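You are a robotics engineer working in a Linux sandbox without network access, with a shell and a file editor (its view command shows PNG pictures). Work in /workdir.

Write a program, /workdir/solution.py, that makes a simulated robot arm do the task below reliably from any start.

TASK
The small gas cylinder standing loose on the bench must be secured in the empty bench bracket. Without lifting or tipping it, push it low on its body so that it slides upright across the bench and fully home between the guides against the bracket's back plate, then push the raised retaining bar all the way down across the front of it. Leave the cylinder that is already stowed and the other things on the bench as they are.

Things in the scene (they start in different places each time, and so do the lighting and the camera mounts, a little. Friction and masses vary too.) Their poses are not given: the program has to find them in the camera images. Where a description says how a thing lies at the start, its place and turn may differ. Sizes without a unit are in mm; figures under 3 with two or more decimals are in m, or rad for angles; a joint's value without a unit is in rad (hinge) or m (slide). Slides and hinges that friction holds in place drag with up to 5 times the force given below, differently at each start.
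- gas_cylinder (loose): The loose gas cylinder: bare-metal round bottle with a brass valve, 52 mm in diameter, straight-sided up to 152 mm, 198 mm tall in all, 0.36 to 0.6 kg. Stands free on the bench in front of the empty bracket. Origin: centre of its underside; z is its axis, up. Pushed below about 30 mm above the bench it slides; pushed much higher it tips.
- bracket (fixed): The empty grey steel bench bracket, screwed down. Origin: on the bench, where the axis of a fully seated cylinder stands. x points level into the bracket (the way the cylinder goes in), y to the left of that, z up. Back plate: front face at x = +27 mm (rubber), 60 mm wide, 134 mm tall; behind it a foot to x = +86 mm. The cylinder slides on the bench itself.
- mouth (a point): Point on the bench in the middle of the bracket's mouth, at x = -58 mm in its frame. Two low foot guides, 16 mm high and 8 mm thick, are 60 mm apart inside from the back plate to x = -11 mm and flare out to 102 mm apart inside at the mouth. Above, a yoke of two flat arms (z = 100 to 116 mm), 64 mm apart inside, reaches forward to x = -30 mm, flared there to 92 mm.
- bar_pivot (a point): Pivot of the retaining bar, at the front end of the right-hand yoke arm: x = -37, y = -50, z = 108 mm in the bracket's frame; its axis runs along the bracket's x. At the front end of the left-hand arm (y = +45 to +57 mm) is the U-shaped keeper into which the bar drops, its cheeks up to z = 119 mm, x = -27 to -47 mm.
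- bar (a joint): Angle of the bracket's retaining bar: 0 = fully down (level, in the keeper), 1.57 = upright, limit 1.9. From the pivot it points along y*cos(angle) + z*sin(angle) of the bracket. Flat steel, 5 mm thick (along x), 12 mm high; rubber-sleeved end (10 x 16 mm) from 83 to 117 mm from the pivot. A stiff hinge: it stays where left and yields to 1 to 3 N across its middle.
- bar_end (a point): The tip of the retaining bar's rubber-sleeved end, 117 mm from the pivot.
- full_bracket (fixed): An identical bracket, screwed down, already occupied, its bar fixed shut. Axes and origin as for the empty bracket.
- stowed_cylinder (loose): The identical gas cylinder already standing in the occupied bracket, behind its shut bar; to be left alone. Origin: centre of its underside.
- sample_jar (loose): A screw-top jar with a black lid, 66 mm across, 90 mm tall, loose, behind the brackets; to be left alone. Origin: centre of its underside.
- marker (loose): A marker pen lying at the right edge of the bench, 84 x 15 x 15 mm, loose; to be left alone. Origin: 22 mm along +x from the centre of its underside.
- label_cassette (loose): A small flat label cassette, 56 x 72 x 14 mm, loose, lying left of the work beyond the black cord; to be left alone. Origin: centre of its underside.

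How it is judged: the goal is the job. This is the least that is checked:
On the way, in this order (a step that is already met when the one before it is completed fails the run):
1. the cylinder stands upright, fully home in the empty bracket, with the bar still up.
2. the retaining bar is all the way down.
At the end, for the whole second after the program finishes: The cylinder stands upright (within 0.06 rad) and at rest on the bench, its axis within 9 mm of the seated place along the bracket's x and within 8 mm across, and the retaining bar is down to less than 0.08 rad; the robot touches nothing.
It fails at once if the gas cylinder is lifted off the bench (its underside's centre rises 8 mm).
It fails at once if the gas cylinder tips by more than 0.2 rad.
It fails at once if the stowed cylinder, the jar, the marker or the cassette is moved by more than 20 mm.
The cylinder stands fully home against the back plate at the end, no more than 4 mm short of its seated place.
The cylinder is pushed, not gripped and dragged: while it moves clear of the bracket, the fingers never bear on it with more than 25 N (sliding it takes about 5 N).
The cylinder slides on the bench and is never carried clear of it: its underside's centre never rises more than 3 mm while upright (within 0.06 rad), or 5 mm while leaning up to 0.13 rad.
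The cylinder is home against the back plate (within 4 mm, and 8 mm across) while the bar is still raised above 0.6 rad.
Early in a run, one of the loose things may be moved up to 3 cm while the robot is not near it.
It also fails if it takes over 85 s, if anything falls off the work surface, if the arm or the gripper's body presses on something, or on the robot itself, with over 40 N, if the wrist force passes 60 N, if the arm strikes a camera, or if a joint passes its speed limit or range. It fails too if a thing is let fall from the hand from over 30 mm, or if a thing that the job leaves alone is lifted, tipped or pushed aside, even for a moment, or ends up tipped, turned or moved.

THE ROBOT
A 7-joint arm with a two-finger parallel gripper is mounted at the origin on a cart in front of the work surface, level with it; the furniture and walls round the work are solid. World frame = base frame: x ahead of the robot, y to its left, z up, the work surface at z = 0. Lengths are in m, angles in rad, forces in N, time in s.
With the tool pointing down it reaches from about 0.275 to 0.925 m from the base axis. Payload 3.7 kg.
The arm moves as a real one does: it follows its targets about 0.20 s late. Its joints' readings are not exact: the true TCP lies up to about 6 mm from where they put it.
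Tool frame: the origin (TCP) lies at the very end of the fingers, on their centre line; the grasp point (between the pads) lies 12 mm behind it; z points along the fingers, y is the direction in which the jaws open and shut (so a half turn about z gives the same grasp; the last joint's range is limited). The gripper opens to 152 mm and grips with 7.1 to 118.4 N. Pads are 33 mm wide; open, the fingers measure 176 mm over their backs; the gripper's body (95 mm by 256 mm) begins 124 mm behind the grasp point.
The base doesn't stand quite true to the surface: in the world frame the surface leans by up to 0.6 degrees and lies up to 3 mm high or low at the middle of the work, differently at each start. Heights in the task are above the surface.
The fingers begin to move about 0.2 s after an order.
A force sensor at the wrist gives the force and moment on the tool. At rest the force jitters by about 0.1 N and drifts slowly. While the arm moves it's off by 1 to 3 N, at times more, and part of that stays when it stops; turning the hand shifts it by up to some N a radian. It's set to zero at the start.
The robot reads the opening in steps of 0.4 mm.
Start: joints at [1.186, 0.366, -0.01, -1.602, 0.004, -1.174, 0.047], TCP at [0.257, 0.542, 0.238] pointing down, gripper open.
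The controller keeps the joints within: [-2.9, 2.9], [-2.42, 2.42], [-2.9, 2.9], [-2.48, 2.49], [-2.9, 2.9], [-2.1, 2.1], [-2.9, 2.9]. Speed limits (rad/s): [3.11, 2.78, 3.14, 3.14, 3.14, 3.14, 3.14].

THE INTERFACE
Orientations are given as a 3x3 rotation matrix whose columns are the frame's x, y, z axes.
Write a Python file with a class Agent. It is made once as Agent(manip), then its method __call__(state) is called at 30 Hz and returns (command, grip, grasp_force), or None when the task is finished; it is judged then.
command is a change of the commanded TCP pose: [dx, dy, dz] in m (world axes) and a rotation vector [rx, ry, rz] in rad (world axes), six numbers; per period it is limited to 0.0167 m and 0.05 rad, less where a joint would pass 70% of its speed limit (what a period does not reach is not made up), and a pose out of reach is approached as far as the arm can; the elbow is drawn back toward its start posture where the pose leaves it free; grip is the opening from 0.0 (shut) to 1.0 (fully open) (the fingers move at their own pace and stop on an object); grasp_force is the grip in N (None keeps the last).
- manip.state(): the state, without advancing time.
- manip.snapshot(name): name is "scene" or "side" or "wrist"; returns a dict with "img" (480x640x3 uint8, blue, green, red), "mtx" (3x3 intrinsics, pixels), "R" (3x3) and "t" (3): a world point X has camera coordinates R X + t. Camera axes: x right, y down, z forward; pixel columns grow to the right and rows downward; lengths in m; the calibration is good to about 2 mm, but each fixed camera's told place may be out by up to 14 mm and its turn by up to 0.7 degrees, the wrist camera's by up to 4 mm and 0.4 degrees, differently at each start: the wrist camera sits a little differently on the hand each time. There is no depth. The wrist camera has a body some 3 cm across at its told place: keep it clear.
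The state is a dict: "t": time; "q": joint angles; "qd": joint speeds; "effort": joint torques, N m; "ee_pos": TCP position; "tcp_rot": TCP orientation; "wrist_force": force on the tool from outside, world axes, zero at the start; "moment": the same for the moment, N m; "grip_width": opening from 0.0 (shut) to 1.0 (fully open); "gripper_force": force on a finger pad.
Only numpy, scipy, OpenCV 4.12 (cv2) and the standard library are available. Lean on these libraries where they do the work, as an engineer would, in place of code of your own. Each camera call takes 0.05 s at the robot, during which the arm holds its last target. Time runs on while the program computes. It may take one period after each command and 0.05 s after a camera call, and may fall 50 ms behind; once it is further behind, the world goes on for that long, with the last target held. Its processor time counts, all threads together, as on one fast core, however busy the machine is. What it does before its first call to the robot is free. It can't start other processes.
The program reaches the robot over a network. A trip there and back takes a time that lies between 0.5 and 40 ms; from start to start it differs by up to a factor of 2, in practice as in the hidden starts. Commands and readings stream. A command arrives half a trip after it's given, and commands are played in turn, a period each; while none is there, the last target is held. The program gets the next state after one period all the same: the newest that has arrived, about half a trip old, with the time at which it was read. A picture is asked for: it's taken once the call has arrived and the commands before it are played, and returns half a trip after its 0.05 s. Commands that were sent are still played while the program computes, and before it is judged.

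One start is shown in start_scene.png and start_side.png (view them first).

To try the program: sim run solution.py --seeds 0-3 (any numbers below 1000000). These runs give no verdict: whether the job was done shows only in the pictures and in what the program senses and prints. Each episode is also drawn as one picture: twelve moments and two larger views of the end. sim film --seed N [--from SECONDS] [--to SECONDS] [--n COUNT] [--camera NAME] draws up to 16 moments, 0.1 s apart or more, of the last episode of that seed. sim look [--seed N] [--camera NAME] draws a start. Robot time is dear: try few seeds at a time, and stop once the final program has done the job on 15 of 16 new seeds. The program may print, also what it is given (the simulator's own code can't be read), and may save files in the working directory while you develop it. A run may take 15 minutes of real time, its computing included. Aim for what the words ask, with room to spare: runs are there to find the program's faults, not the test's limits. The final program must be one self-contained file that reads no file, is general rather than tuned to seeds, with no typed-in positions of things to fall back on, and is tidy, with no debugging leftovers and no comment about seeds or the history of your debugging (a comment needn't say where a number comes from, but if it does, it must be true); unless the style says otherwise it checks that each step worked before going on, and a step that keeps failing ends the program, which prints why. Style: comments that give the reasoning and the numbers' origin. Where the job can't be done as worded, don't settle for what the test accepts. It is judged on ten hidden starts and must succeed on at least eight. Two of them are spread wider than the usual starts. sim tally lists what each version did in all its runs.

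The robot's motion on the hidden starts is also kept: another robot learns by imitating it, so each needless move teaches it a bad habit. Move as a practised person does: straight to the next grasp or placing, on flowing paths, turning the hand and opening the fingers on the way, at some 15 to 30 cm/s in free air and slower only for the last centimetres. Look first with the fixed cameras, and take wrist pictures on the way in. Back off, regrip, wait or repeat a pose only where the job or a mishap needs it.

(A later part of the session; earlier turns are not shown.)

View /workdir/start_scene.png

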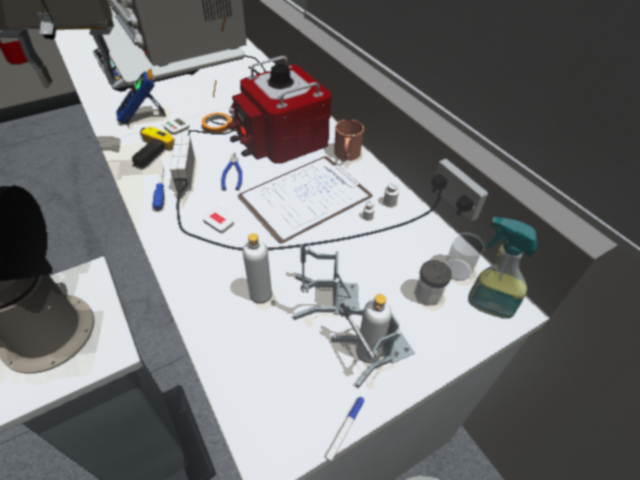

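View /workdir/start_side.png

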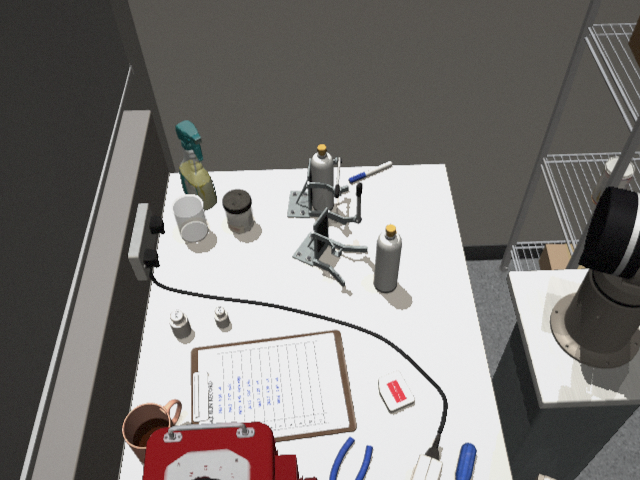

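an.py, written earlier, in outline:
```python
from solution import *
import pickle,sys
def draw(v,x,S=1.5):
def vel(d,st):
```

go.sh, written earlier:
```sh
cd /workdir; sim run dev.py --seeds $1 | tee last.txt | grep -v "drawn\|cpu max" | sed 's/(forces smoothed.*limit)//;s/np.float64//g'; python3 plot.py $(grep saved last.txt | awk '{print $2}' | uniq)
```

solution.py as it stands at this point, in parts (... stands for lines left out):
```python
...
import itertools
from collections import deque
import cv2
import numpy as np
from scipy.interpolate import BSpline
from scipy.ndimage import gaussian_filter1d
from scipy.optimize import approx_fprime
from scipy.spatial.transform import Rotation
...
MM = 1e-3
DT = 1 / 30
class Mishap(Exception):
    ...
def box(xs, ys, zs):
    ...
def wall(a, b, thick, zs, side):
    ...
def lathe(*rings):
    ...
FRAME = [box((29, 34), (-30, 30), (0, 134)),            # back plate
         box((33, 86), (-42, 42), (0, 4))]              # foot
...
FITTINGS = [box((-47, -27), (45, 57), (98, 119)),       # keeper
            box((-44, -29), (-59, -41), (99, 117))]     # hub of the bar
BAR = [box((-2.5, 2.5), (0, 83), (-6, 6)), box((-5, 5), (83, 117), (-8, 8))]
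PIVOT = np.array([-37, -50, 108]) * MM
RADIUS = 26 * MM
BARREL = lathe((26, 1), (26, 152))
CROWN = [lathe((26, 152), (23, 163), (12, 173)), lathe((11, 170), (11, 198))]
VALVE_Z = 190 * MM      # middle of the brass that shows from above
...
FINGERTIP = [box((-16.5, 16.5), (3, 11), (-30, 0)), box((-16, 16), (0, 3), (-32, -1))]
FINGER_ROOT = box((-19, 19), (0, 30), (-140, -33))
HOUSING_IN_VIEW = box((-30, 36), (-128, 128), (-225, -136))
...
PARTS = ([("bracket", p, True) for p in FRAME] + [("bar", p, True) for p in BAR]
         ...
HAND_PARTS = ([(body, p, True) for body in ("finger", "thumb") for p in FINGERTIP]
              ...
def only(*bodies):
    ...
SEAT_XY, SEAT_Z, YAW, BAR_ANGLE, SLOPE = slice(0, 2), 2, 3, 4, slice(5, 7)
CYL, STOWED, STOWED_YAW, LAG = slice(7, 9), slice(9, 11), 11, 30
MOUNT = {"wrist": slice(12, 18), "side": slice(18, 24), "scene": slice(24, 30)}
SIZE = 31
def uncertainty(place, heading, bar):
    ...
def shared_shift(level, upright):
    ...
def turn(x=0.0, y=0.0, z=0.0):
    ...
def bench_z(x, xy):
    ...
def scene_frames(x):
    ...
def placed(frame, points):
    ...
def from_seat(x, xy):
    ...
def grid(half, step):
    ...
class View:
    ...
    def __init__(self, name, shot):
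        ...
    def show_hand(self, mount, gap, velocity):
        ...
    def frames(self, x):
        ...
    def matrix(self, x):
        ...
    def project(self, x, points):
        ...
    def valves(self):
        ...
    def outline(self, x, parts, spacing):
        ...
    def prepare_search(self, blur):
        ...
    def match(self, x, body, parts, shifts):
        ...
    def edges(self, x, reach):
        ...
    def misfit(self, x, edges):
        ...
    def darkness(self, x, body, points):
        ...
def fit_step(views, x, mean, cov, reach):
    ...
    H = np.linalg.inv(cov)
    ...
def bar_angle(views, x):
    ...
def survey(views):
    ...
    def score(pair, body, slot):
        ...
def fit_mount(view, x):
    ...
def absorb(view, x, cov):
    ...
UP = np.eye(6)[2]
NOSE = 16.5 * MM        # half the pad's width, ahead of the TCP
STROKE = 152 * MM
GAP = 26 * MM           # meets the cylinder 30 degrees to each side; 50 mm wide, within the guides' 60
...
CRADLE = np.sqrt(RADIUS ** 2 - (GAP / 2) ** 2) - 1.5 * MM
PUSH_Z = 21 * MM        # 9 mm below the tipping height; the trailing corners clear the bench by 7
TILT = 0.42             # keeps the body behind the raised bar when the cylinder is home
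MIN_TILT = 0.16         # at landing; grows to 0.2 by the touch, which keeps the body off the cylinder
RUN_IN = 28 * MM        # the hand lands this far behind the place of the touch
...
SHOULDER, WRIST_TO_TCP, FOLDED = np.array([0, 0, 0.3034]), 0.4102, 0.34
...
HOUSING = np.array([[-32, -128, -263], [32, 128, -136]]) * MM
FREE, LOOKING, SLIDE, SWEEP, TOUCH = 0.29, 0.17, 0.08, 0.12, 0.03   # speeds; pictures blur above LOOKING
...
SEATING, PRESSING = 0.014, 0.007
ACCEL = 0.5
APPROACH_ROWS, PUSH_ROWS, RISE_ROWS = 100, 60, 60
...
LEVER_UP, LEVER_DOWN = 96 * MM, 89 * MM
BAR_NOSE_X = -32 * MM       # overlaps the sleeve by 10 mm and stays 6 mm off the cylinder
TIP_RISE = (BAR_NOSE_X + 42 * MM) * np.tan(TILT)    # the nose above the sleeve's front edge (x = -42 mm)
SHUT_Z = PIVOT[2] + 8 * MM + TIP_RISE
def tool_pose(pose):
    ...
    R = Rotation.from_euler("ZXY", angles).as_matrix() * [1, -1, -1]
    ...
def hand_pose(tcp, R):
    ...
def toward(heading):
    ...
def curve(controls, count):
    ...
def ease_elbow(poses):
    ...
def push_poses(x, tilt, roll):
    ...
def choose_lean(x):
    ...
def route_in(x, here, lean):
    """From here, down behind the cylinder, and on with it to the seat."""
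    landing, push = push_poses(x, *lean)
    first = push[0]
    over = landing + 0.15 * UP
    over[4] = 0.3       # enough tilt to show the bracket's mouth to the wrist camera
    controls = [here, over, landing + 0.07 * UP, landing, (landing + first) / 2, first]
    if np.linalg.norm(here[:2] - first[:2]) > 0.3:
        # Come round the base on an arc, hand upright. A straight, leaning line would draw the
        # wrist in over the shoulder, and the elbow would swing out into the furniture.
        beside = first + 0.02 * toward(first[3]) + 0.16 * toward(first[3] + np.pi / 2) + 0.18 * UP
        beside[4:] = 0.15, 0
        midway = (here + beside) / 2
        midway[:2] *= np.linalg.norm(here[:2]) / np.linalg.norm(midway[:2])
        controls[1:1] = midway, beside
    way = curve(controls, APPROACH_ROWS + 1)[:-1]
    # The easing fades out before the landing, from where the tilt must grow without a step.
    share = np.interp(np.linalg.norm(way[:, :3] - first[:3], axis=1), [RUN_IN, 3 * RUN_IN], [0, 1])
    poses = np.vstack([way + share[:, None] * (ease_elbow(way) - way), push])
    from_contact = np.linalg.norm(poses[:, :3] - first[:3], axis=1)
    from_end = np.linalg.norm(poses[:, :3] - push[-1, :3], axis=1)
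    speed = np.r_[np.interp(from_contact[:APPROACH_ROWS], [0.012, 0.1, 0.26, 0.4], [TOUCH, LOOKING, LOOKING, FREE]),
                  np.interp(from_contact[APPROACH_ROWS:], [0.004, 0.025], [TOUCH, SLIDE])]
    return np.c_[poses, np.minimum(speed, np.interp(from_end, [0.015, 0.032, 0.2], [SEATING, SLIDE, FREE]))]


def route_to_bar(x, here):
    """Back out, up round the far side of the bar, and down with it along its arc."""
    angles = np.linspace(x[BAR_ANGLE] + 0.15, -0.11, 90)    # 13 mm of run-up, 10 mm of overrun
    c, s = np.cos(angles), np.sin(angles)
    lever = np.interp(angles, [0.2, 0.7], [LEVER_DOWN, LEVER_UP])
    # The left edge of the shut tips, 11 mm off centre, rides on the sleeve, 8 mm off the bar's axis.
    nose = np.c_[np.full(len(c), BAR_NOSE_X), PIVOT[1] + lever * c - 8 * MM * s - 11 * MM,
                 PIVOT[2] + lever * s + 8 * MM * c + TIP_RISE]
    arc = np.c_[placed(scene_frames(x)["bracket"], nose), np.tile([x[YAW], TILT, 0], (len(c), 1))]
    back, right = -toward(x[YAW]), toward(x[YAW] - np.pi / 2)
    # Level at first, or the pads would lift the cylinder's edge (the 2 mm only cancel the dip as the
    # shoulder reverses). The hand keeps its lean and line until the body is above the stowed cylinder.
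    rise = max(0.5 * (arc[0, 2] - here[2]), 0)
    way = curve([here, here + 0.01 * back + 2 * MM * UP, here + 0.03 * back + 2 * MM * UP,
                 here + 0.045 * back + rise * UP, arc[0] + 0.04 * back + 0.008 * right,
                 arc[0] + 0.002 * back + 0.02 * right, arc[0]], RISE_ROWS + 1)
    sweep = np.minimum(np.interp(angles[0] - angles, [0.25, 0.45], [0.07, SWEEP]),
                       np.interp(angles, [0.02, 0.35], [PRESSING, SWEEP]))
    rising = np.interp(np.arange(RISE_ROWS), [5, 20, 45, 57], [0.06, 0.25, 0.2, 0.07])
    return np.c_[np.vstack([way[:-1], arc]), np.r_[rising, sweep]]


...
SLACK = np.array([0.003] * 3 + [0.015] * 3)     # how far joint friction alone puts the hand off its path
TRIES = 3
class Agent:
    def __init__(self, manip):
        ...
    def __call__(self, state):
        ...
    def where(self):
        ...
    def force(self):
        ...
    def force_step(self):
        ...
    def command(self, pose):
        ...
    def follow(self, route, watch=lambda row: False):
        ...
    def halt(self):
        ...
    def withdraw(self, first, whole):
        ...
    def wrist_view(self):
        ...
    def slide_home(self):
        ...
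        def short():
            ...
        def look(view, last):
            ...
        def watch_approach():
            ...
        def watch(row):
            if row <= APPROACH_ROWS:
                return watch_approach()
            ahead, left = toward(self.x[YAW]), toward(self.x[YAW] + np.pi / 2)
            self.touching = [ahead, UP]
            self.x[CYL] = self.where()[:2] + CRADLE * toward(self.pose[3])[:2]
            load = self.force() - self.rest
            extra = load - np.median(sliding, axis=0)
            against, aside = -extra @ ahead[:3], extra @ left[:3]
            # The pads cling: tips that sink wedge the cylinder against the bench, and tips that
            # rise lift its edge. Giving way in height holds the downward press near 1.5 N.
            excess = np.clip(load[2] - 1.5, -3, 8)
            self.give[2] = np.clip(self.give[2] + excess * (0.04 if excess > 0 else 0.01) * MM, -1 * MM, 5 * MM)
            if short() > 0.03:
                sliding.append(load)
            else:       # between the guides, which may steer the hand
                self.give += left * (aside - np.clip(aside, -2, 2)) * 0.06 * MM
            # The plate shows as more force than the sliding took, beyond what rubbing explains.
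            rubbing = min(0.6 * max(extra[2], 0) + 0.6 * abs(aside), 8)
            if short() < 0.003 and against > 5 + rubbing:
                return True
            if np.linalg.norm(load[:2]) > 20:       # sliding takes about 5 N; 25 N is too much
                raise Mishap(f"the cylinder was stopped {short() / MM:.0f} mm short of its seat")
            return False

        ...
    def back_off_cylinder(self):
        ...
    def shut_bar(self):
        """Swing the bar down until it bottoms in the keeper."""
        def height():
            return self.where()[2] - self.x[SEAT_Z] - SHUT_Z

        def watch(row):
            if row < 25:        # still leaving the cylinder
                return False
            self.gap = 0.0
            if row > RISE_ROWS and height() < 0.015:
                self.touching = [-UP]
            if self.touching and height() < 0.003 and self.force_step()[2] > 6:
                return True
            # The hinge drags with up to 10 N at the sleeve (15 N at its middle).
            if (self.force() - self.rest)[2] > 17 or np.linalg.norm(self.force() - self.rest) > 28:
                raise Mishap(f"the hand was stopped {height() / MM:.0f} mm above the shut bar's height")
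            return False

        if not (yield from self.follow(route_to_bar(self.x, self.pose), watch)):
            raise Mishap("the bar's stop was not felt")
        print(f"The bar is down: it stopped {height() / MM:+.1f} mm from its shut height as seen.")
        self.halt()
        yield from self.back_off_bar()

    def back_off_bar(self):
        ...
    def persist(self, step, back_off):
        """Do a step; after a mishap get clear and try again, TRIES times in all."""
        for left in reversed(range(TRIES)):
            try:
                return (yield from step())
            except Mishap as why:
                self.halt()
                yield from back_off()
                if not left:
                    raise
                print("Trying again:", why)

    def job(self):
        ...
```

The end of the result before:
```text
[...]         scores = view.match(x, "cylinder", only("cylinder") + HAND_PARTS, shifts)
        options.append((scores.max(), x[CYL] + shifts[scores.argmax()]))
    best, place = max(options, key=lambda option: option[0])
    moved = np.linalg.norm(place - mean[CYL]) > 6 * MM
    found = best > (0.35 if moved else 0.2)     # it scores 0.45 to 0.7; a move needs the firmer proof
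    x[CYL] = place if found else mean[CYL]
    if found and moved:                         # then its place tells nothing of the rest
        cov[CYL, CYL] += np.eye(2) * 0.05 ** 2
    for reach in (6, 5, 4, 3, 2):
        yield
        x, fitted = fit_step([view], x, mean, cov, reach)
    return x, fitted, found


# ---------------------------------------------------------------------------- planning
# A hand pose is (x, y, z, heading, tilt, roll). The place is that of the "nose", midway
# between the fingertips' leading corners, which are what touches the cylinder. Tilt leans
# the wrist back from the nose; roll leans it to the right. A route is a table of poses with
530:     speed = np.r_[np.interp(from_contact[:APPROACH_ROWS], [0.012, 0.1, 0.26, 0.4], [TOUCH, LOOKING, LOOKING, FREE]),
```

```bash
cd /workdir && python3 - <<'E'
s=open('solution.py').read()
old=s[s.index("    speed = np.r_[np.interp(from_contact[:APPROACH_ROWS]"):s.index("    return np.c_[poses, np.minimum(speed")]
new='''    before, after = np.split(from_contact, [APPROACH_ROWS])
    speed = np.r_[np.interp(before, [0.012, 0.1, 0.26, 0.4], [TOUCH, LOOKING, LOOKING, FREE]),
                  np.interp(after, [0.004, 0.025], [TOUCH, SLIDE])]
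'''
s=s.replace(old,new)
open('solution.py','w').write(s)
E
sim run solution.py --seeds 200-203
```

```text
seed 200: ran (15.27 s, 0.3 s of it while the program computed)
  peaks (forces smoothed over 0.04 s; joint_speed as a share of its limit): {'wrist_N': 20.65, 'joint_speed': 0.28}
  printed:
    The cylinder is home: it stopped +1.5 mm from the seat as seen.
    The bar is down: it stopped +0.9 mm from its shut height as seen.
seed 201: ran (15.64 s, 0.31 s of it while the program computed)
  peaks (forces smoothed over 0.04 s; joint_speed as a share of its limit): {'wrist_N': 22.8, 'joint_speed': 0.29}
  printed:
    The cylinder is home: it stopped +2.3 mm from the seat as seen.
    The bar is down: it stopped -1.2 mm from its shut height as seen.
seed 202: ran (15.5 s, 0.32 s of it while the program computed)
  peaks (forces smoothed over 0.04 s; joint_speed as a share of its limit): {'wrist_N': 21.29, 'joint_speed': 0.23}
  printed:
    The cylinder is home: it stopped +1.8 mm from the seat as seen.
    The bar is down: it stopped -0.9 mm from its shut height as seen.
seed 203: ran (15.78 s, 0.33 s of it while the program computed)
  peaks (forces smoothed over 0.04 s; joint_speed as a share of its limit): {'wrist_N': 31.85, 'joint_speed': 0.25}
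  printed:
    The cylinder is home: it stopped +1.7 mm from the seat as seen.
    The bar is down: it stopped -2.2 mm from its shut height as seen.
seed 200 drawn, picture: /workdir/pics/film_50_200.png
seed 201 drawn, picture: /workdir/pics/film_50_201.png
seed 202 drawn, picture: /workdir/pics/film_50_202.png
seed 203 drawn, picture: /workdir/pics/film_50_203.png
4 run
```

View /workdir/pics/film_50_203.png

View /workdir/pics/film_50_200.png

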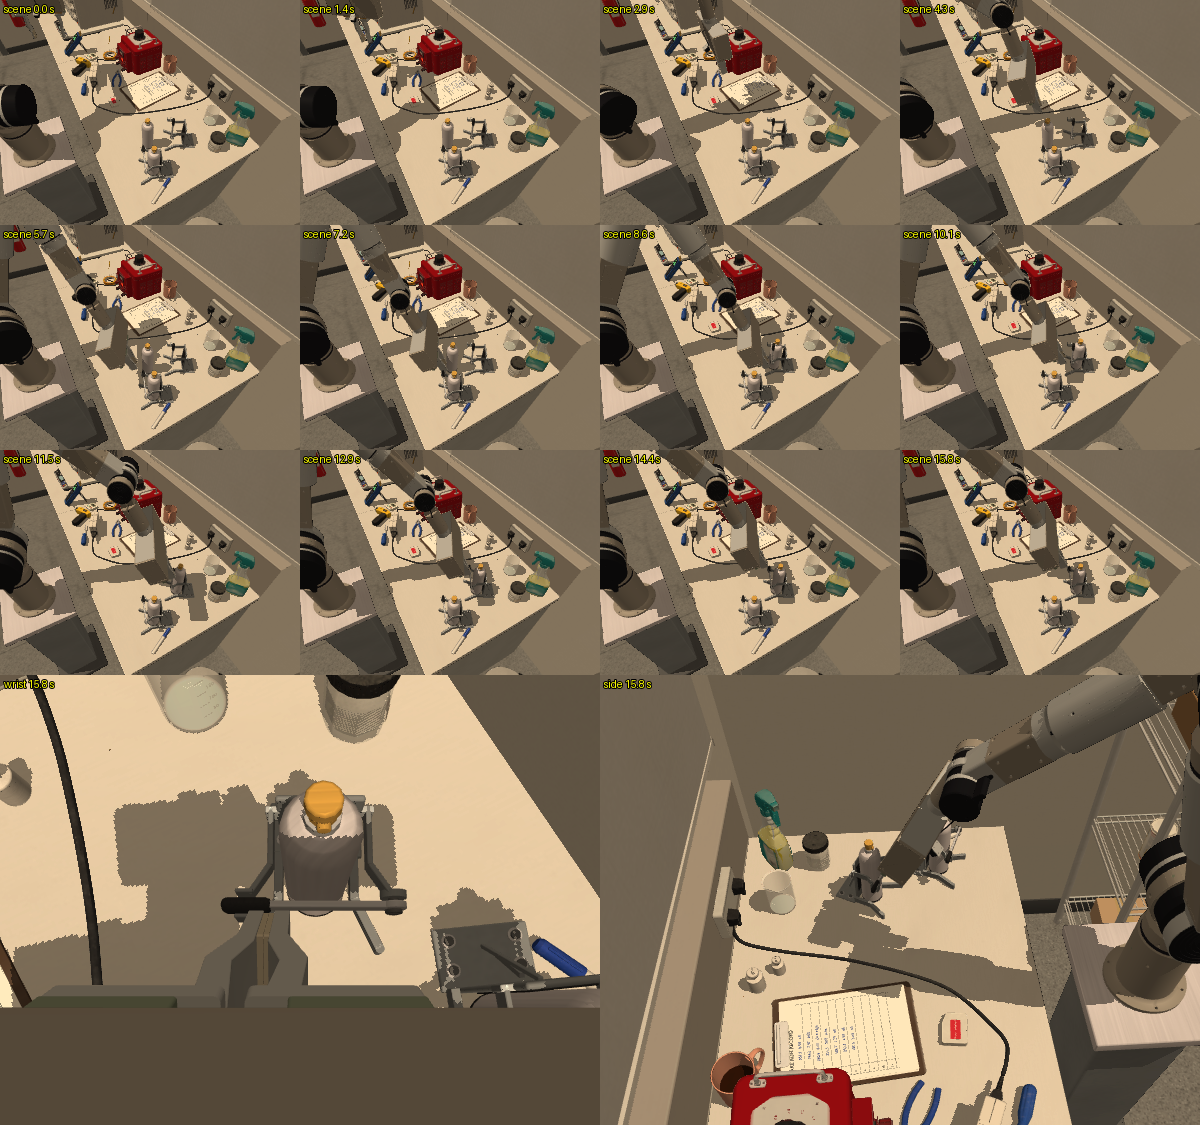

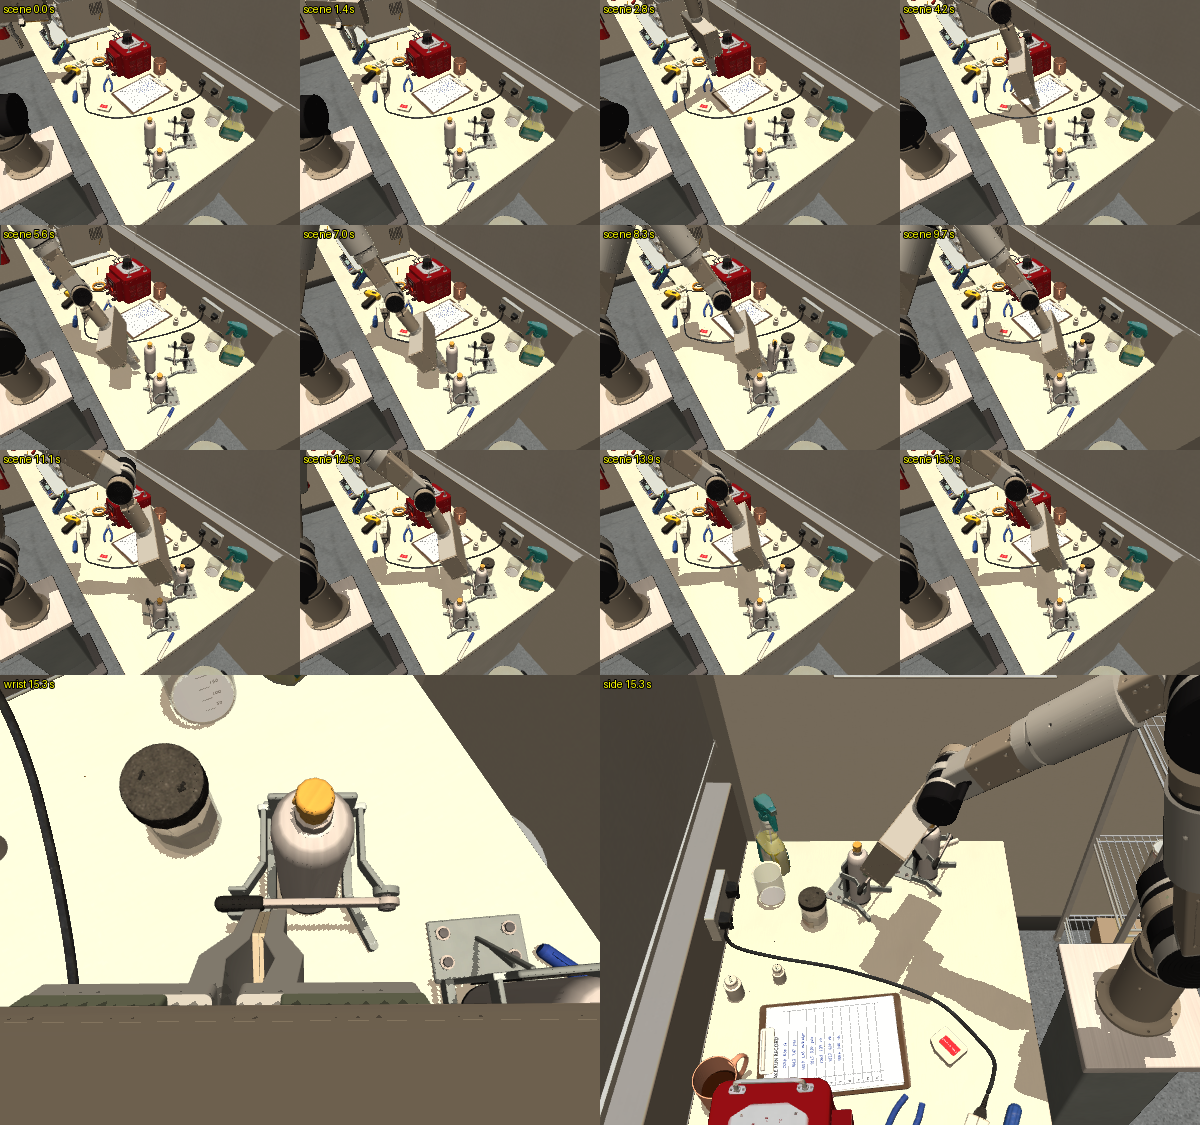

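```bash
cd /workdir && sh go.sh 203
```

View /workdir/m.png

```text
seed 203: ran (15.78 s, 0.33 s of it while the program computed)
  peaks : {'wrist_N': 31.85, 'joint_speed': 0.25}
  printed:
    The cylinder is home: it stopped +1.7 mm from the seat as seen.
    The bar is down: it stopped -2.2 mm from its shut height as seen.
    saved 4f6c2
     0.00 [ 0.6221 -0.2837  0.     -0.4823  1.5   ] cyl [ 0.4874 -0.2364] st [-0.1189 -0.155 ] slope [ 5. -2.] lag 10.0 0.0
     4.14 [ 0.6186 -0.2792 -0.0021 -0.476   1.5   ] cyl [ 0.4825 -0.2332] st [-0.1196 -0.1553] slope [ 3. -0.] lag 10.0 0.0
     5.22 [ 0.6179 -0.2796 -0.002  -0.4761  1.5001] cyl [ 0.482  -0.2336] st [-0.1195 -0.1556] slope [ 2. -3.] lag 7.0 0.0
1 run
```

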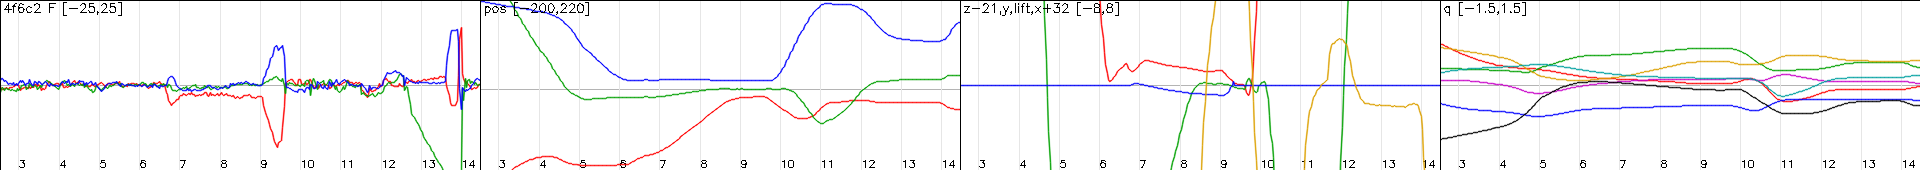

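```bash
cd /workdir && python3 an.py 4f6c2 11.3 14.6 2 | cut -c1-150; sim film --seed 203 --from 11.8 --to 14.3 --n 12 --camera wrist
```

```text
11.36 cmd [-32.6 -50.1 208.2] is [-32.9 -70.7 209.4] [-27.7  24.2   0.1] F [ 0.1  3.1 -1.1] dr [-1.   1.6  0. ] [-0.276, 0.264, -0.254, -1.957, 0.16, 
11.43 cmd [-32.6 -44.9 207.5] is [-32.5 -66.1 209. ] [-27.6  24.1   0.1] F [-0.3  3.4 -1.4] dr [-1.   1.6  0. ] [-0.266, 0.265, -0.253, -1.957, 0.151,
11.49 cmd [-32.6 -38.8 206.3] is [-32.1 -60.9 208.8] [-27.5  24.    0.1] F [-0.1  3.5 -1.5] dr [-1.   1.6  0. ] [-0.256, 0.266, -0.253, -1.957, 0.142,
11.56 cmd [-32.6 -31.7 204.3] is [-31.9 -55.8 208.7] [-27.4  23.9   0. ] F [-2.5  1.4 -1.3] dr [-0.9  1.6  0. ] [-0.245, 0.267, -0.253, -1.957, 0.133,
11.62 cmd [-32.6 -24.2 201.6] is [-31.7 -50.  208.4] [-27.3  23.9  -0. ] F [-3.2  0.6 -2. ] dr [-0.9  1.6  0. ] [-0.233, 0.268, -0.253, -1.957, 0.124,
11.69 cmd [-32.6 -16.9 198.2] is [-30.5 -43.4 208.4] [-27.2  23.9   0. ] F [-3.4  0.2 -2.4] dr [-0.8  1.5  0. ] [-0.219, 0.269, -0.253, -1.957, 0.116,
11.76 cmd [-32.6 -10.  194.3] is [-28.3 -35.9 208.1] [-27.1  24.2  -0. ] F [-2.7  1.  -2.1] dr [-0.5  1.5  0. ] [-0.204, 0.271, -0.253, -1.958, 0.106,
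11.82 cmd [-32.6  -3.4 189.8] is [-28.  -27.7 205.9] [-27.   24.2   0. ] F [-2.2  0.2 -1.8] dr [-0.1  1.4  0. ] [-0.188, 0.274, -0.253, -1.962, 0.098,
11.89 cmd [-32.6   2.9 184.8] is [-27.8 -19.3 203.1] [-26.9  24.2   0.1] F [-1.6  0.7 -1.9] dr [0.2 1.3 0. ] [-0.171, 0.279, -0.253, -1.966, 0.089, -0
11.96 cmd [-32.6   8.5 179.1] is [-27.7 -11.  199.6] [-26.8  24.2   0.1] F [-0.3  1.2 -1.6] dr [0.7 1.3 0. ] [-0.155, 0.284, -0.253, -1.97, 0.081, -0.
12.03 cmd [-32.5  12.8 172.4] is [-27.7  -4.  195.5] [-26.8  24.3   0.1] F [-0.8  1.6 -0.9] dr [1.1 1.3 0. ] [-0.139, 0.29, -0.255, -1.976, 0.074, -0.
12.09 cmd [-32.5  16.6 165.4] is [-28.    1.7 190.7] [-26.8  24.3   0.1] F [0.9 3.2 1.1] dr [1.5 1.4 0. ] [-0.124, 0.297, -0.258, -1.982, 0.068, -0.45
12.16 cmd [-32.5  19.8 158. ] is [-28.5   6.7 185.1] [-26.9  24.4   0.1] F [0.7 4.3 2.8] dr [1.8 1.4 0. ] [-0.111, 0.305, -0.261, -1.99, 0.063, -0.435
12.22 cmd [-32.5  22.3 150.4] is [-29.8  10.8 178.3] [-27.   24.3   0. ] F [0.3 4.2 2.3] dr [1.9 1.4 0. ] [-0.1, 0.314, -0.263, -1.998, 0.06, -0.419, 
12.29 cmd [-32.4  24.  143.3] is [-31.1  14.3 170.9] [-27.1  24.2  -0. ] F [-1.   4.4  2.9] dr [2.  1.3 0. ] [-0.092, 0.324, -0.264, -2.006, 0.058, -0
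12.36 cmd [-32.4  25.  137.8] is [-32.   17.2 163.2] [-27.1  24.1  -0. ] F [-1.2  5.   3.4] dr [2.  1.3 0. ] [-0.086, 0.335, -0.264, -2.015, 0.058, -0
12.43 cmd [-32.4  26.  133.6] is [-32.7  18.8 155.5] [-27.2  24.   -0.1] F [-1.2  6.1  2.8] dr [2.  1.3 0. ] [-0.081, 0.347, -0.264, -2.023, 0.058, -0
12.49 cmd [-32.4  26.7 130.5] is [-33.2  19.3 148.4] [-27.3  24.   -0.2] F [-1.   7.   2.4] dr [1.8 1.1 0. ] [-0.079, 0.357, -0.264, -2.03, 0.058, -0.
12.56 cmd [-32.4  27.2 128.1] is [-33.6  19.  142.1] [-27.4  24.   -0.3] F [-1.1  6.3  1.8] dr [1.7 0.9 0. ] [-0.078, 0.367, -0.264, -2.036, 0.058, -0
12.62 cmd [-32.4  27.5 126.2] is [-33.7  18.7 137.1] [-27.5  24.   -0.4] F [0.2 3.3 1.4] dr [1.4 0.5 0. ] [-0.078, 0.375, -0.263, -2.041, 0.058, -0.32
12.69 cmd [-32.4  27.7 124.8] is [-33.8  19.8 133.1] [-27.4  23.9  -0.4] F [0.3 1.1 0.6] dr [1.1 0.1 0. ] [-0.078, 0.381, -0.261, -2.045, 0.058, -0.31
12.76 cmd [-32.4  27.8 123.7] is [-33.9  21.  129.9] [-27.4  23.9  -0.4] F [ 1.  -4.8  0.1] dr [ 1.  -0.1  0. ] [-0.078, 0.385, -0.258, -2.048, 0.058,
12.82 cmd [-32.4  27.9 122.9] is [-33.9  21.6 127.6] [-27.4  23.9  -0.4] F [ 0.3 -5.9 -0.3] dr [ 0.8 -0.3  0. ] [-0.078, 0.389, -0.257, -2.05, 0.058, 
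12.89 cmd [-32.4  28.  122.2] is [-33.9  22.1 125.8] [-27.3  23.9  -0.4] F [ 0.3 -7.1 -0.2] dr [ 0.6 -0.4  0. ] [-0.078, 0.392, -0.256, -2.052, 0.058,
12.96 cmd [-32.4  28.1 121.7] is [-33.9  22.5 124.4] [-27.3  24.   -0.4] F [ 0.5 -8.6 -0. ] dr [ 0.4 -0.6  0. ] [-0.078, 0.394, -0.255, -2.053, 0.058,
13.03 cmd [-32.4  28.1 121.2] is [-33.9  22.8 123.2] [-27.3  24.   -0.4] F [  0.7 -10.3  -0.1] dr [ 0.3 -0.8  0. ] [-0.078, 0.395, -0.254, -2.055, 0.0
13.09 cmd [-32.4  28.2 120.7] is [-33.9  23.1 122.4] [-27.3  24.   -0.4] F [  0.8 -12.   -0.2] dr [ 0.1 -0.9  0. ] [-0.079, 0.397, -0.254, -2.055, 0.0
13.16 cmd [-32.4  28.2 120.2] is [-33.9  23.3 121.7] [-27.3  24.   -0.4] F [  1.1 -13.6  -0.2] dr [-0.1 -1.1  0. ] [-0.079, 0.398, -0.253, -2.056, 0.0
13.22 cmd [-32.4  28.3 119.8] is [-34.   23.5 121.1] [-27.3  24.   -0.4] F [  1.1 -14.6  -0.4] dr [-0.2 -1.3  0. ] [-0.079, 0.399, -0.253, -2.057, 0.0
13.29 cmd [-32.4  28.3 119.3] is [-34.   23.8 120.6] [-27.3  24.   -0.4] F [  1.  -16.1  -0.3] dr [-0.4 -1.4  0. ] [-0.079, 0.399, -0.252, -2.057, 0.0
13.36 cmd [-32.4  28.3 118.8] is [-34.   24.  120.1] [-27.3  24.   -0.4] F [  1.3 -17.5  -0.4] dr [-0.5 -1.5  0. ] [-0.079, 0.4, -0.252, -2.058, 0.057
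13.43 cmd [-32.4  28.4 118.4] is [-34.   24.2 119.6] [-27.3  24.   -0.4] F [  1.3 -19.1  -0.2] dr [-0.7 -1.7  0. ] [-0.079, 0.401, -0.251, -2.058, 0.0
13.49 cmd [-32.4  28.4 117.9] is [-34.   24.4 119.1] [-27.3  24.   -0.4] F [  1.7 -20.3  -0.3] dr [-0.8 -1.8  0. ] [-0.079, 0.401, -0.251, -2.059, 0.0
13.56 cmd [-32.4  28.4 117.4] is [-34.1  24.6 118.7] [-27.2  24.   -0.4] F [  1.7 -21.7  -0.2] dr [-1.  -1.9  0. ] [-0.079, 0.402, -0.251, -2.059, 0.0
13.62 cmd [-32.4  28.4 117. ] is [-34.   24.7 118.3] [-27.2  24.   -0.4] F [ -0.8 -23.6   4.9] dr [-1.1 -2.   0. ] [-0.079, 0.403, -0.25, -2.06, 0.057
13.69 cmd [-32.4  28.4 122.9] is [-33.9  24.7 118.1] [-27.2  24.   -0.4] F [ -3.8 -22.4  10.6] dr [-1.3 -2.1  0. ] [-0.079, 0.403, -0.25, -2.06, 0.057
13.76 cmd [-32.6  28.4 126.8] is [-33.8  24.7 117.9] [-27.3  24.   -0.4] F [ -6.8 -22.7  15. ] dr [-1.4 -2.3  0. ] [-0.08, 0.403, -0.25, -2.06, 0.057,
13.82 cmd [-33.4  28.4 132.8] is [-33.8  24.7 118. ] [-27.3  24.   -0.4] F [ -6.8 -23.1  15. ] dr [-1.6 -2.4  0. ] [-0.08, 0.403, -0.249, -2.06, 0.057
13.89 cmd [-35.6  28.4 140.9] is [-33.8  24.6 117.9] [-27.4  24.   -0.3] F [ -5.3 -22.6  15.4] dr [-1.7 -2.5  0. ] [-0.08, 0.403, -0.249, -2.06, 0.057
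13.96 cmd [-40.3  28.4 150.3] is [-34.4  24.6 118.3] [-27.5  23.9  -0.3] F [ 12.6 -22.4  -1.8] dr [-1.9 -2.6  0. ] [-0.08, 0.402, -0.249, -2.06, 0.057
14.03 cmd [-46.5  28.4 157.9] is [-36.2  25.6 120.2] [-27.6  23.7  -0.1] F [ 2.8  2.8 -1.6] dr [-2.2 -2.7  0. ] [-0.079, 0.397, -0.249, -2.059, 0.058,
14.09 cmd [-52.2  28.4 162.8] is [-41.2  29.1 123.4] [-27.5  23.2   0.1] F [-0.3  5.5 -2.7] dr [-2.9 -2.4  0. ] [-0.073, 0.387, -0.249, -2.058, 0.058,
14.16 cmd [-56.3  28.4 165.6] is [-44.6  32.9 130.6] [-27.3  23.1   0.2] F [-0.1  4.9 -2.4] dr [-3.8 -1.2  0. ] [-0.064, 0.372, -0.251, -2.057, 0.053,
14.22 cmd [-57.4  28.4 166.2] is [-47.1  34.2 140.9] [-27.1  23.4   0.2] F [-1.5  4.2 -2. ] dr [-4.2 -0.   0. ] [-0.053, 0.353, -0.259, -2.056, 0.045,
14.29 cmd [-57.4  28.4 166.2] is [-49.   34.1 151.2] [-27.1  23.8   0.3] F [-1.6  4.5 -0.4] dr [-4.3  0.6  0. ] [-0.043, 0.334, -0.268, -2.056, 0.039,
14.36 cmd [-57.4  28.4 166.2] is [-50.1  33.6 159.4] [-27.1  24.2   0.4] F [-1.6  4.3  0.8] dr [-4.2  0.8  0. ] [-0.035, 0.319, -0.275, -2.056, 0.033,
14.43 cmd [-57.4  28.4 166.2] is [-50.7  32.9 164.3] [-27.2  24.4   0.4] F [-0.7  3.6  0.8] dr [-3.8  0.9  0. ] [-0.032, 0.31, -0.279, -2.056, 0.03, -
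picture: /workdir/pics/part_1_203.png
```

View /workdir/pics/part_1_203.png

```bash
cd /workdir && cat > t11.py <<'E'
from an import *
for h in 'bcd99 18291 7ae60 ebb4f de19b 5e9b0 1203e e77a1 63106 9524c 92c8c 4f6c2'.split():
    d=pickle.load(open(f'runs/{h}.pkl','rb'));x=d['xs'][-1][1];T=turn(z=x[3]);L=d['log']
    B=np.array([(hand_pose(l[0]['ee_pos'],l[0]['tcp_rot'])[:3]-x[:3])@T*1e3 for l in L]);F=np.array([l[0]['wrist_force'] for l in L])@T
    i=np.argmax(B[:,2]<42);F-=np.median(F[i-10:i],0)
    top=i+np.argmax(B[i:,2]);k=[top+np.argmax(B[top:,2]<z) for z in(170,150,140,130,125)];e=top+np.argmin(B[top:,2])
    k.append(e)
    lev=np.hypot(B[k,1]+11+50,B[k,2]-4.5-108);lev=np.sqrt(lev**2-64)
    print(h,'lever',lev,'Fy',F[k,1],'x',B[e,0].round(1))
E
python3 t11.py
```

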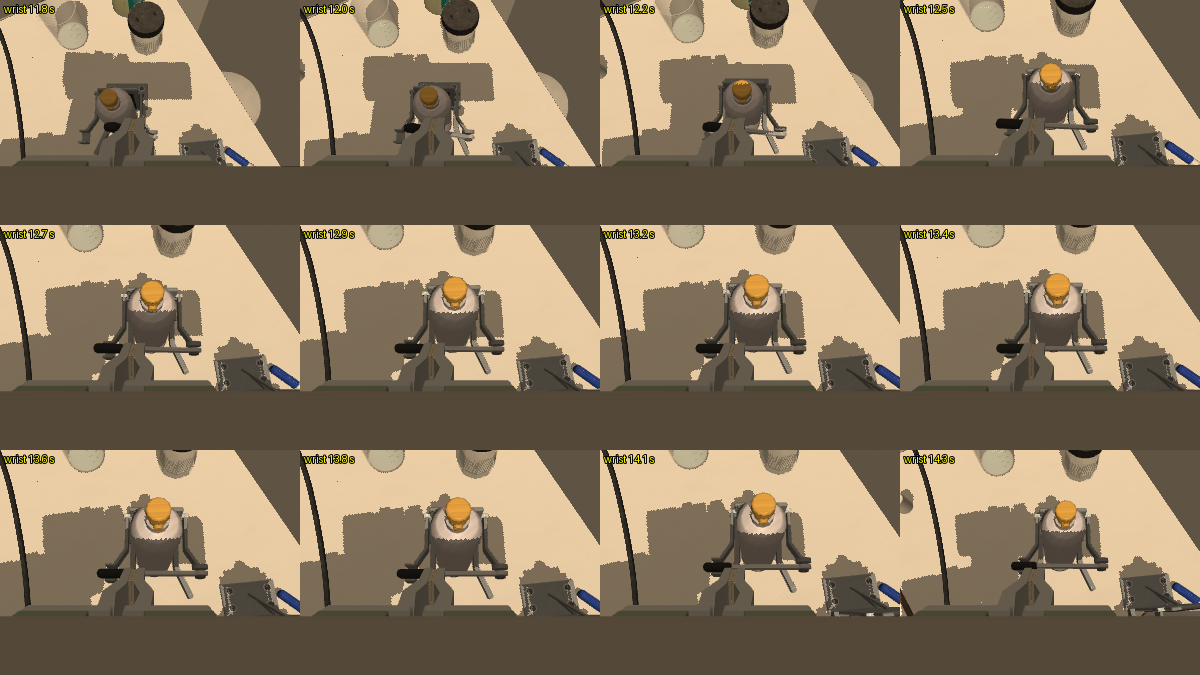

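```text
bcd99 lever [93.3 92.4 91.9 90.5 89.2 86.2] Fy [ 2.8 -1.3  0.9  1.9  3.3 -0.9] x -37.9
18291 lever [95.3 90.8 90.6 91.4 90.9 88.4] Fy [ 1.5  1.3  0.9 -1.7  0.9  3.2] x -33.3
7ae60 lever [92.7 88.4 88.3 89.3 89.8 87.5] Fy [ 1.8  1.7  1.  -3.  -1.3  3.2] x -32.7
ebb4f lever [94.2 89.3 88.6 89.1 90.7 88.7] Fy [ 0.9  1.4  0.9 -1.9 -2.5  0.7] x -35.0
de19b lever [93.1 88.7 88.2 89.6 90.1 88.7] Fy [-0.1  0.9 -0.3 -2.8 -1.3  4.4] x -33.1
5e9b0 lever [96.4 89.3 85.7 84.1 85.7 92.1] Fy [ 0.8  2.   2.7 -0.5 -4.5 -0.8] x -36.1
1203e lever [93.5 89.2 89.9 90.9 88.6 87.1] Fy [ 1.   0.5 -0.5  0.4  1.5 -0.8] x -32.2
e77a1 lever [94.6 90.1 88.5 87.6 87.1 88.1] Fy [1.4 2.6 3.2 3.8 4.5 0.6] x -33.0
63106 lever [95.  94.3 93.5 90.7 88.5 87.9] Fy [1.3 0.1 2.3 3.5 3.6 4.6] x -32.0
9524c lever [101.4  95.4  91.9  89.2  90.3  90.1] Fy [ 2.7  3.   3.3  4.9 -1.2  1.2] x -31.3
92c8c lever [103.2  90.5  82.   91.   92.1  87.1] Fy [ 1.  -0.1 -0.8  0.2  0.5  2.6] x -29.5
4f6c2 lever [93.9 87.5 83.8 83.4 84.  85.4] Fy [  0.8   3.3  -1.7  -8.5 -12.3 -26.3] x -33.8
```

```bash
cd /workdir && python3 - <<'E'
s=open('solution.py').read()
def rep(a,b):
    global s
    assert s.count(a)==1,a
    s=s.replace(a,b)
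rep("np.interp(angles, [0.2, 0.7], [LEVER_DOWN, LEVER_UP])","np.interp(angles, [0.08, 0.55], [LEVER_DOWN, LEVER_UP])")
rep('''            if row > RISE_ROWS and height() < 0.015:
                self.touching = [-UP]
''','''            load = self.force() - self.rest
            if row > RISE_ROWS and height() < 0.015:
                # The bar is nearly level, so a sideways force can only be a finger caught on
                # the sleeve's step. Beyond the sensor's error and the pads' rubbing, yield to it.
                self.touching = [-UP, left]
                aside = load @ left[:3]
                self.give += left * (aside - np.clip(aside, -5, 5)) * 0.05 * MM
''')
rep('''if (self.force() - self.rest)[2] > 17 or np.linalg.norm(self.force() - self.rest) > 28:''','''if load[2] > 17 or np.linalg.norm(load) > 28:''')
rep('''        """Swing the bar down until it bottoms in the keeper."""
''','''        """Swing the bar down until it bottoms in the keeper."""
        left = toward(self.x[YAW] + np.pi / 2)

''')
open('solution.py','w').write(s)
E
sh go.sh 203,112 | grep -v "st \["; sed -i "s/for h in '.*'.split()/for h in sys.argv[1:]/" t11.py; python3 t11.py $(grep saved last.txt | awk '{print $2}')
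```

View /workdir/m.png

```text
seed 203: ran (15.42 s, 0.33 s of it while the program computed)
  peaks : {'wrist_N': 21.33, 'joint_speed': 0.25}
  printed:
    The cylinder is home: it stopped +1.7 mm from the seat as seen.
    The bar is down: it stopped -0.0 mm from its shut height as seen.
    saved 4f6c2
seed 112: ran (15.55 s, 0.34 s of it while the program computed)
  peaks : {'wrist_N': 21.56, 'joint_speed': 0.36}
  printed:
    The cylinder is home: it stopped +1.8 mm from the seat as seen.
    The bar is down: it stopped -0.8 mm from its shut height as seen.
    saved 788fc
2 run
4f6c2 lever [95.5 89.7 85.4 87.4 90.6 89.9] Fy [ 0.6  3.4  2.2 -2.5 -2.4  3.9] x -33.5
788fc lever [97.2 89.  89.  91.1 90.6 88.9] Fy [ 2.   1.9 -0.9 -1.1  1.8  6.9] x -32.9
```

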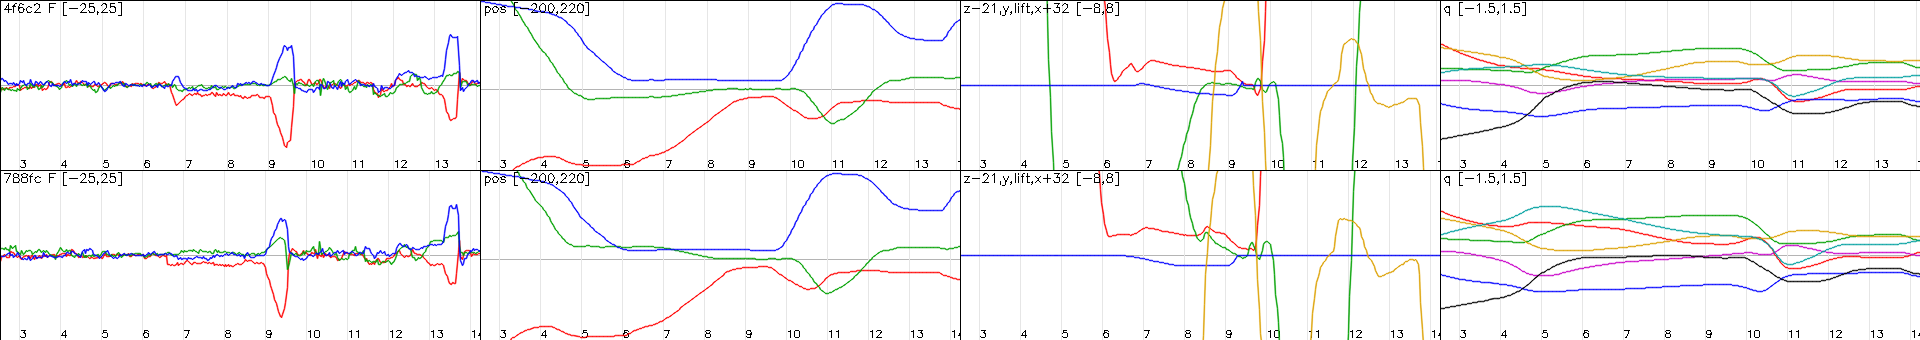

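```bash
cd /workdir && python3 - <<'E'
s=open('solution.py').read()
def rep(a,b):
    global s
    assert s.count(a)==1,a
    s=s.replace(a,b)
rep('''                # The bar is nearly level, so a sideways force can only be a finger caught on
                # the sleeve's step. Beyond the sensor's error and the pads' rubbing, yield to it.
                self.touching = [-UP, left]
                aside = load @ left[:3]
                self.give += left * (aside - np.clip(aside, -5, 5)) * 0.05 * MM
''','''                # The bar is nearly level, so a force toward the pivot means a finger caught on the
                # sleeve's step. Yield to what exceeds the 5 N of sensor error and rubbing.
                self.touching = [-UP, left]
                self.give += left * min(load @ left[:3] + 5, 0) * 0.05 * MM
''')
rep('''        for left in reversed(range(TRIES)):''','''        for remaining in reversed(range(TRIES)):''')
rep('''                if not left:''','''                if not remaining:''')
open('solution.py','w').write(s)
E
sed -n 398,445p solution.py; md5sum solution.py; sim run solution.py --seeds 300-303 | sed 's/(forces smoothed.*limit)//'
```

```text

# ---------------------------------------------------------------------------- planning
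# A hand pose is (x, y, z, heading, tilt, roll). The place is that of the "nose", midway
# between the fingertips' leading corners, which are what touches the cylinder. Tilt leans
# the wrist back from the nose; roll leans it to the right. A route is a table of poses with
# a seventh column, the top speed.
UP = np.eye(6)[2]
NOSE = 16.5 * MM        # half the pad's width, ahead of the TCP
STROKE = 152 * MM
GAP = 26 * MM           # meets the cylinder 30 degrees to each side; 50 mm wide, within the guides' 60
# From the nose to the cradled cylinder's axis: 1.5 mm less than for sharp corners, as measured by touch.
CRADLE = np.sqrt(RADIUS ** 2 - (GAP / 2) ** 2) - 1.5 * MM
PUSH_Z = 21 * MM        # 9 mm below the tipping height; the trailing corners clear the bench by 7
TILT = 0.42             # keeps the body behind the raised bar when the cylinder is home
MIN_TILT = 0.16         # at landing; grows to 0.2 by the touch, which keeps the body off the cylinder
RUN_IN = 28 * MM        # the hand lands this far behind the place of the touch
# Link sizes, fitted to the joint and TCP readings. With the elbow at its limit the wrist is
# 0.34 m from the shoulder; to come nearer than that the whole arm has to swing round.
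SHOULDER, WRIST_TO_TCP, FOLDED = np.array([0, 0, 0.3034]), 0.4102, 0.34
# The gripper's body in the tool frame. Its leading face, measured by touch, is 30 mm from the axis.
HOUSING = np.array([[-32, -128, -263], [32, 128, -136]]) * MM
FREE, LOOKING, SLIDE, SWEEP, TOUCH = 0.29, 0.17, 0.08, 0.12, 0.03   # speeds; pictures blur above LOOKING
# A stop is felt 0.2 s late. The arm gives about 3 N per mm forward and up to 40 downward, so
# these speeds keep the force near 20 N.
SEATING, PRESSING = 0.014, 0.007
ACCEL = 0.5
APPROACH_ROWS, PUSH_ROWS, RISE_ROWS = 100, 60, 60
# The bar is pushed in the middle of its sleeve while raised, and at the end between the sleeve's
# inner step (83 mm out), on which a finger catches, and the keeper (95 mm), which would stop one.
LEVER_UP, LEVER_DOWN = 96 * MM, 89 * MM
BAR_NOSE_X = -32 * MM       # overlaps the sleeve by 10 mm and stays 6 mm off the cylinder
TIP_RISE = (BAR_NOSE_X + 42 * MM) * np.tan(TILT)    # the nose above the sleeve's front edge (x = -42 mm)
SHUT_Z = PIVOT[2] + 8 * MM + TIP_RISE


def tool_pose(pose):
    """TCP position and rotation of a hand pose, or of an array of them."""
    angles = np.stack([pose[..., 3], pose[..., 5], -pose[..., 4]], -1)
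    R = Rotation.from_euler("ZXY", angles).as_matrix() * [1, -1, -1]
    return pose[..., :3] - NOSE * R[..., 0], R


def hand_pose(tcp, R):
    heading, roll, pitch = Rotation.from_matrix(R * [1, -1, -1]).as_euler("ZXY")
    return np.r_[tcp + NOSE * R[:, 0], heading, -pitch, roll]


def toward(heading):
7d8bf70d5d292e1f22026dd429cb5149  solution.py
seed 300: ran (16.13 s, 0.35 s of it while the program computed)
  peaks : {'wrist_N': 24.75, 'joint_speed': 0.41}
  printed:
    The cylinder is home: it stopped +1.9 mm from the seat as seen.
    The bar is down: it stopped -1.5 mm from its shut height as seen.
seed 301: ran (16.36 s, 0.31 s of it while the program computed)
  peaks : {'wrist_N': 23.02, 'joint_speed': 0.3}
  printed:
    The cylinder is home: it stopped +3.3 mm from the seat as seen.
    The bar is down: it stopped -2.0 mm from its shut height as seen.
seed 302: ran (16.42 s, 0.33 s of it while the program computed)
  peaks : {'wrist_N': 18.61, 'joint_speed': 0.36}
  printed:
    The cylinder is home: it stopped +1.9 mm from the seat as seen.
    The bar is down: it stopped -1.9 mm from its shut height as seen.
seed 303: ran (15.84 s, 0.32 s of it while the program computed)
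  peaks : {'wrist_N': 14.71, 'joint_speed': 0.26}
  printed:
    The cylinder is home: it stopped +0.9 mm from the seat as seen.
    The bar is down: it stopped +0.2 mm from its shut height as seen.
seed 300 drawn, picture: /workdir/pics/film_57_300.png
seed 301 drawn, picture: /workdir/pics/film_57_301.png
seed 302 drawn, picture: /workdir/pics/film_57_302.png
seed 303 drawn, picture: /workdir/pics/film_57_303.png
4 run
```

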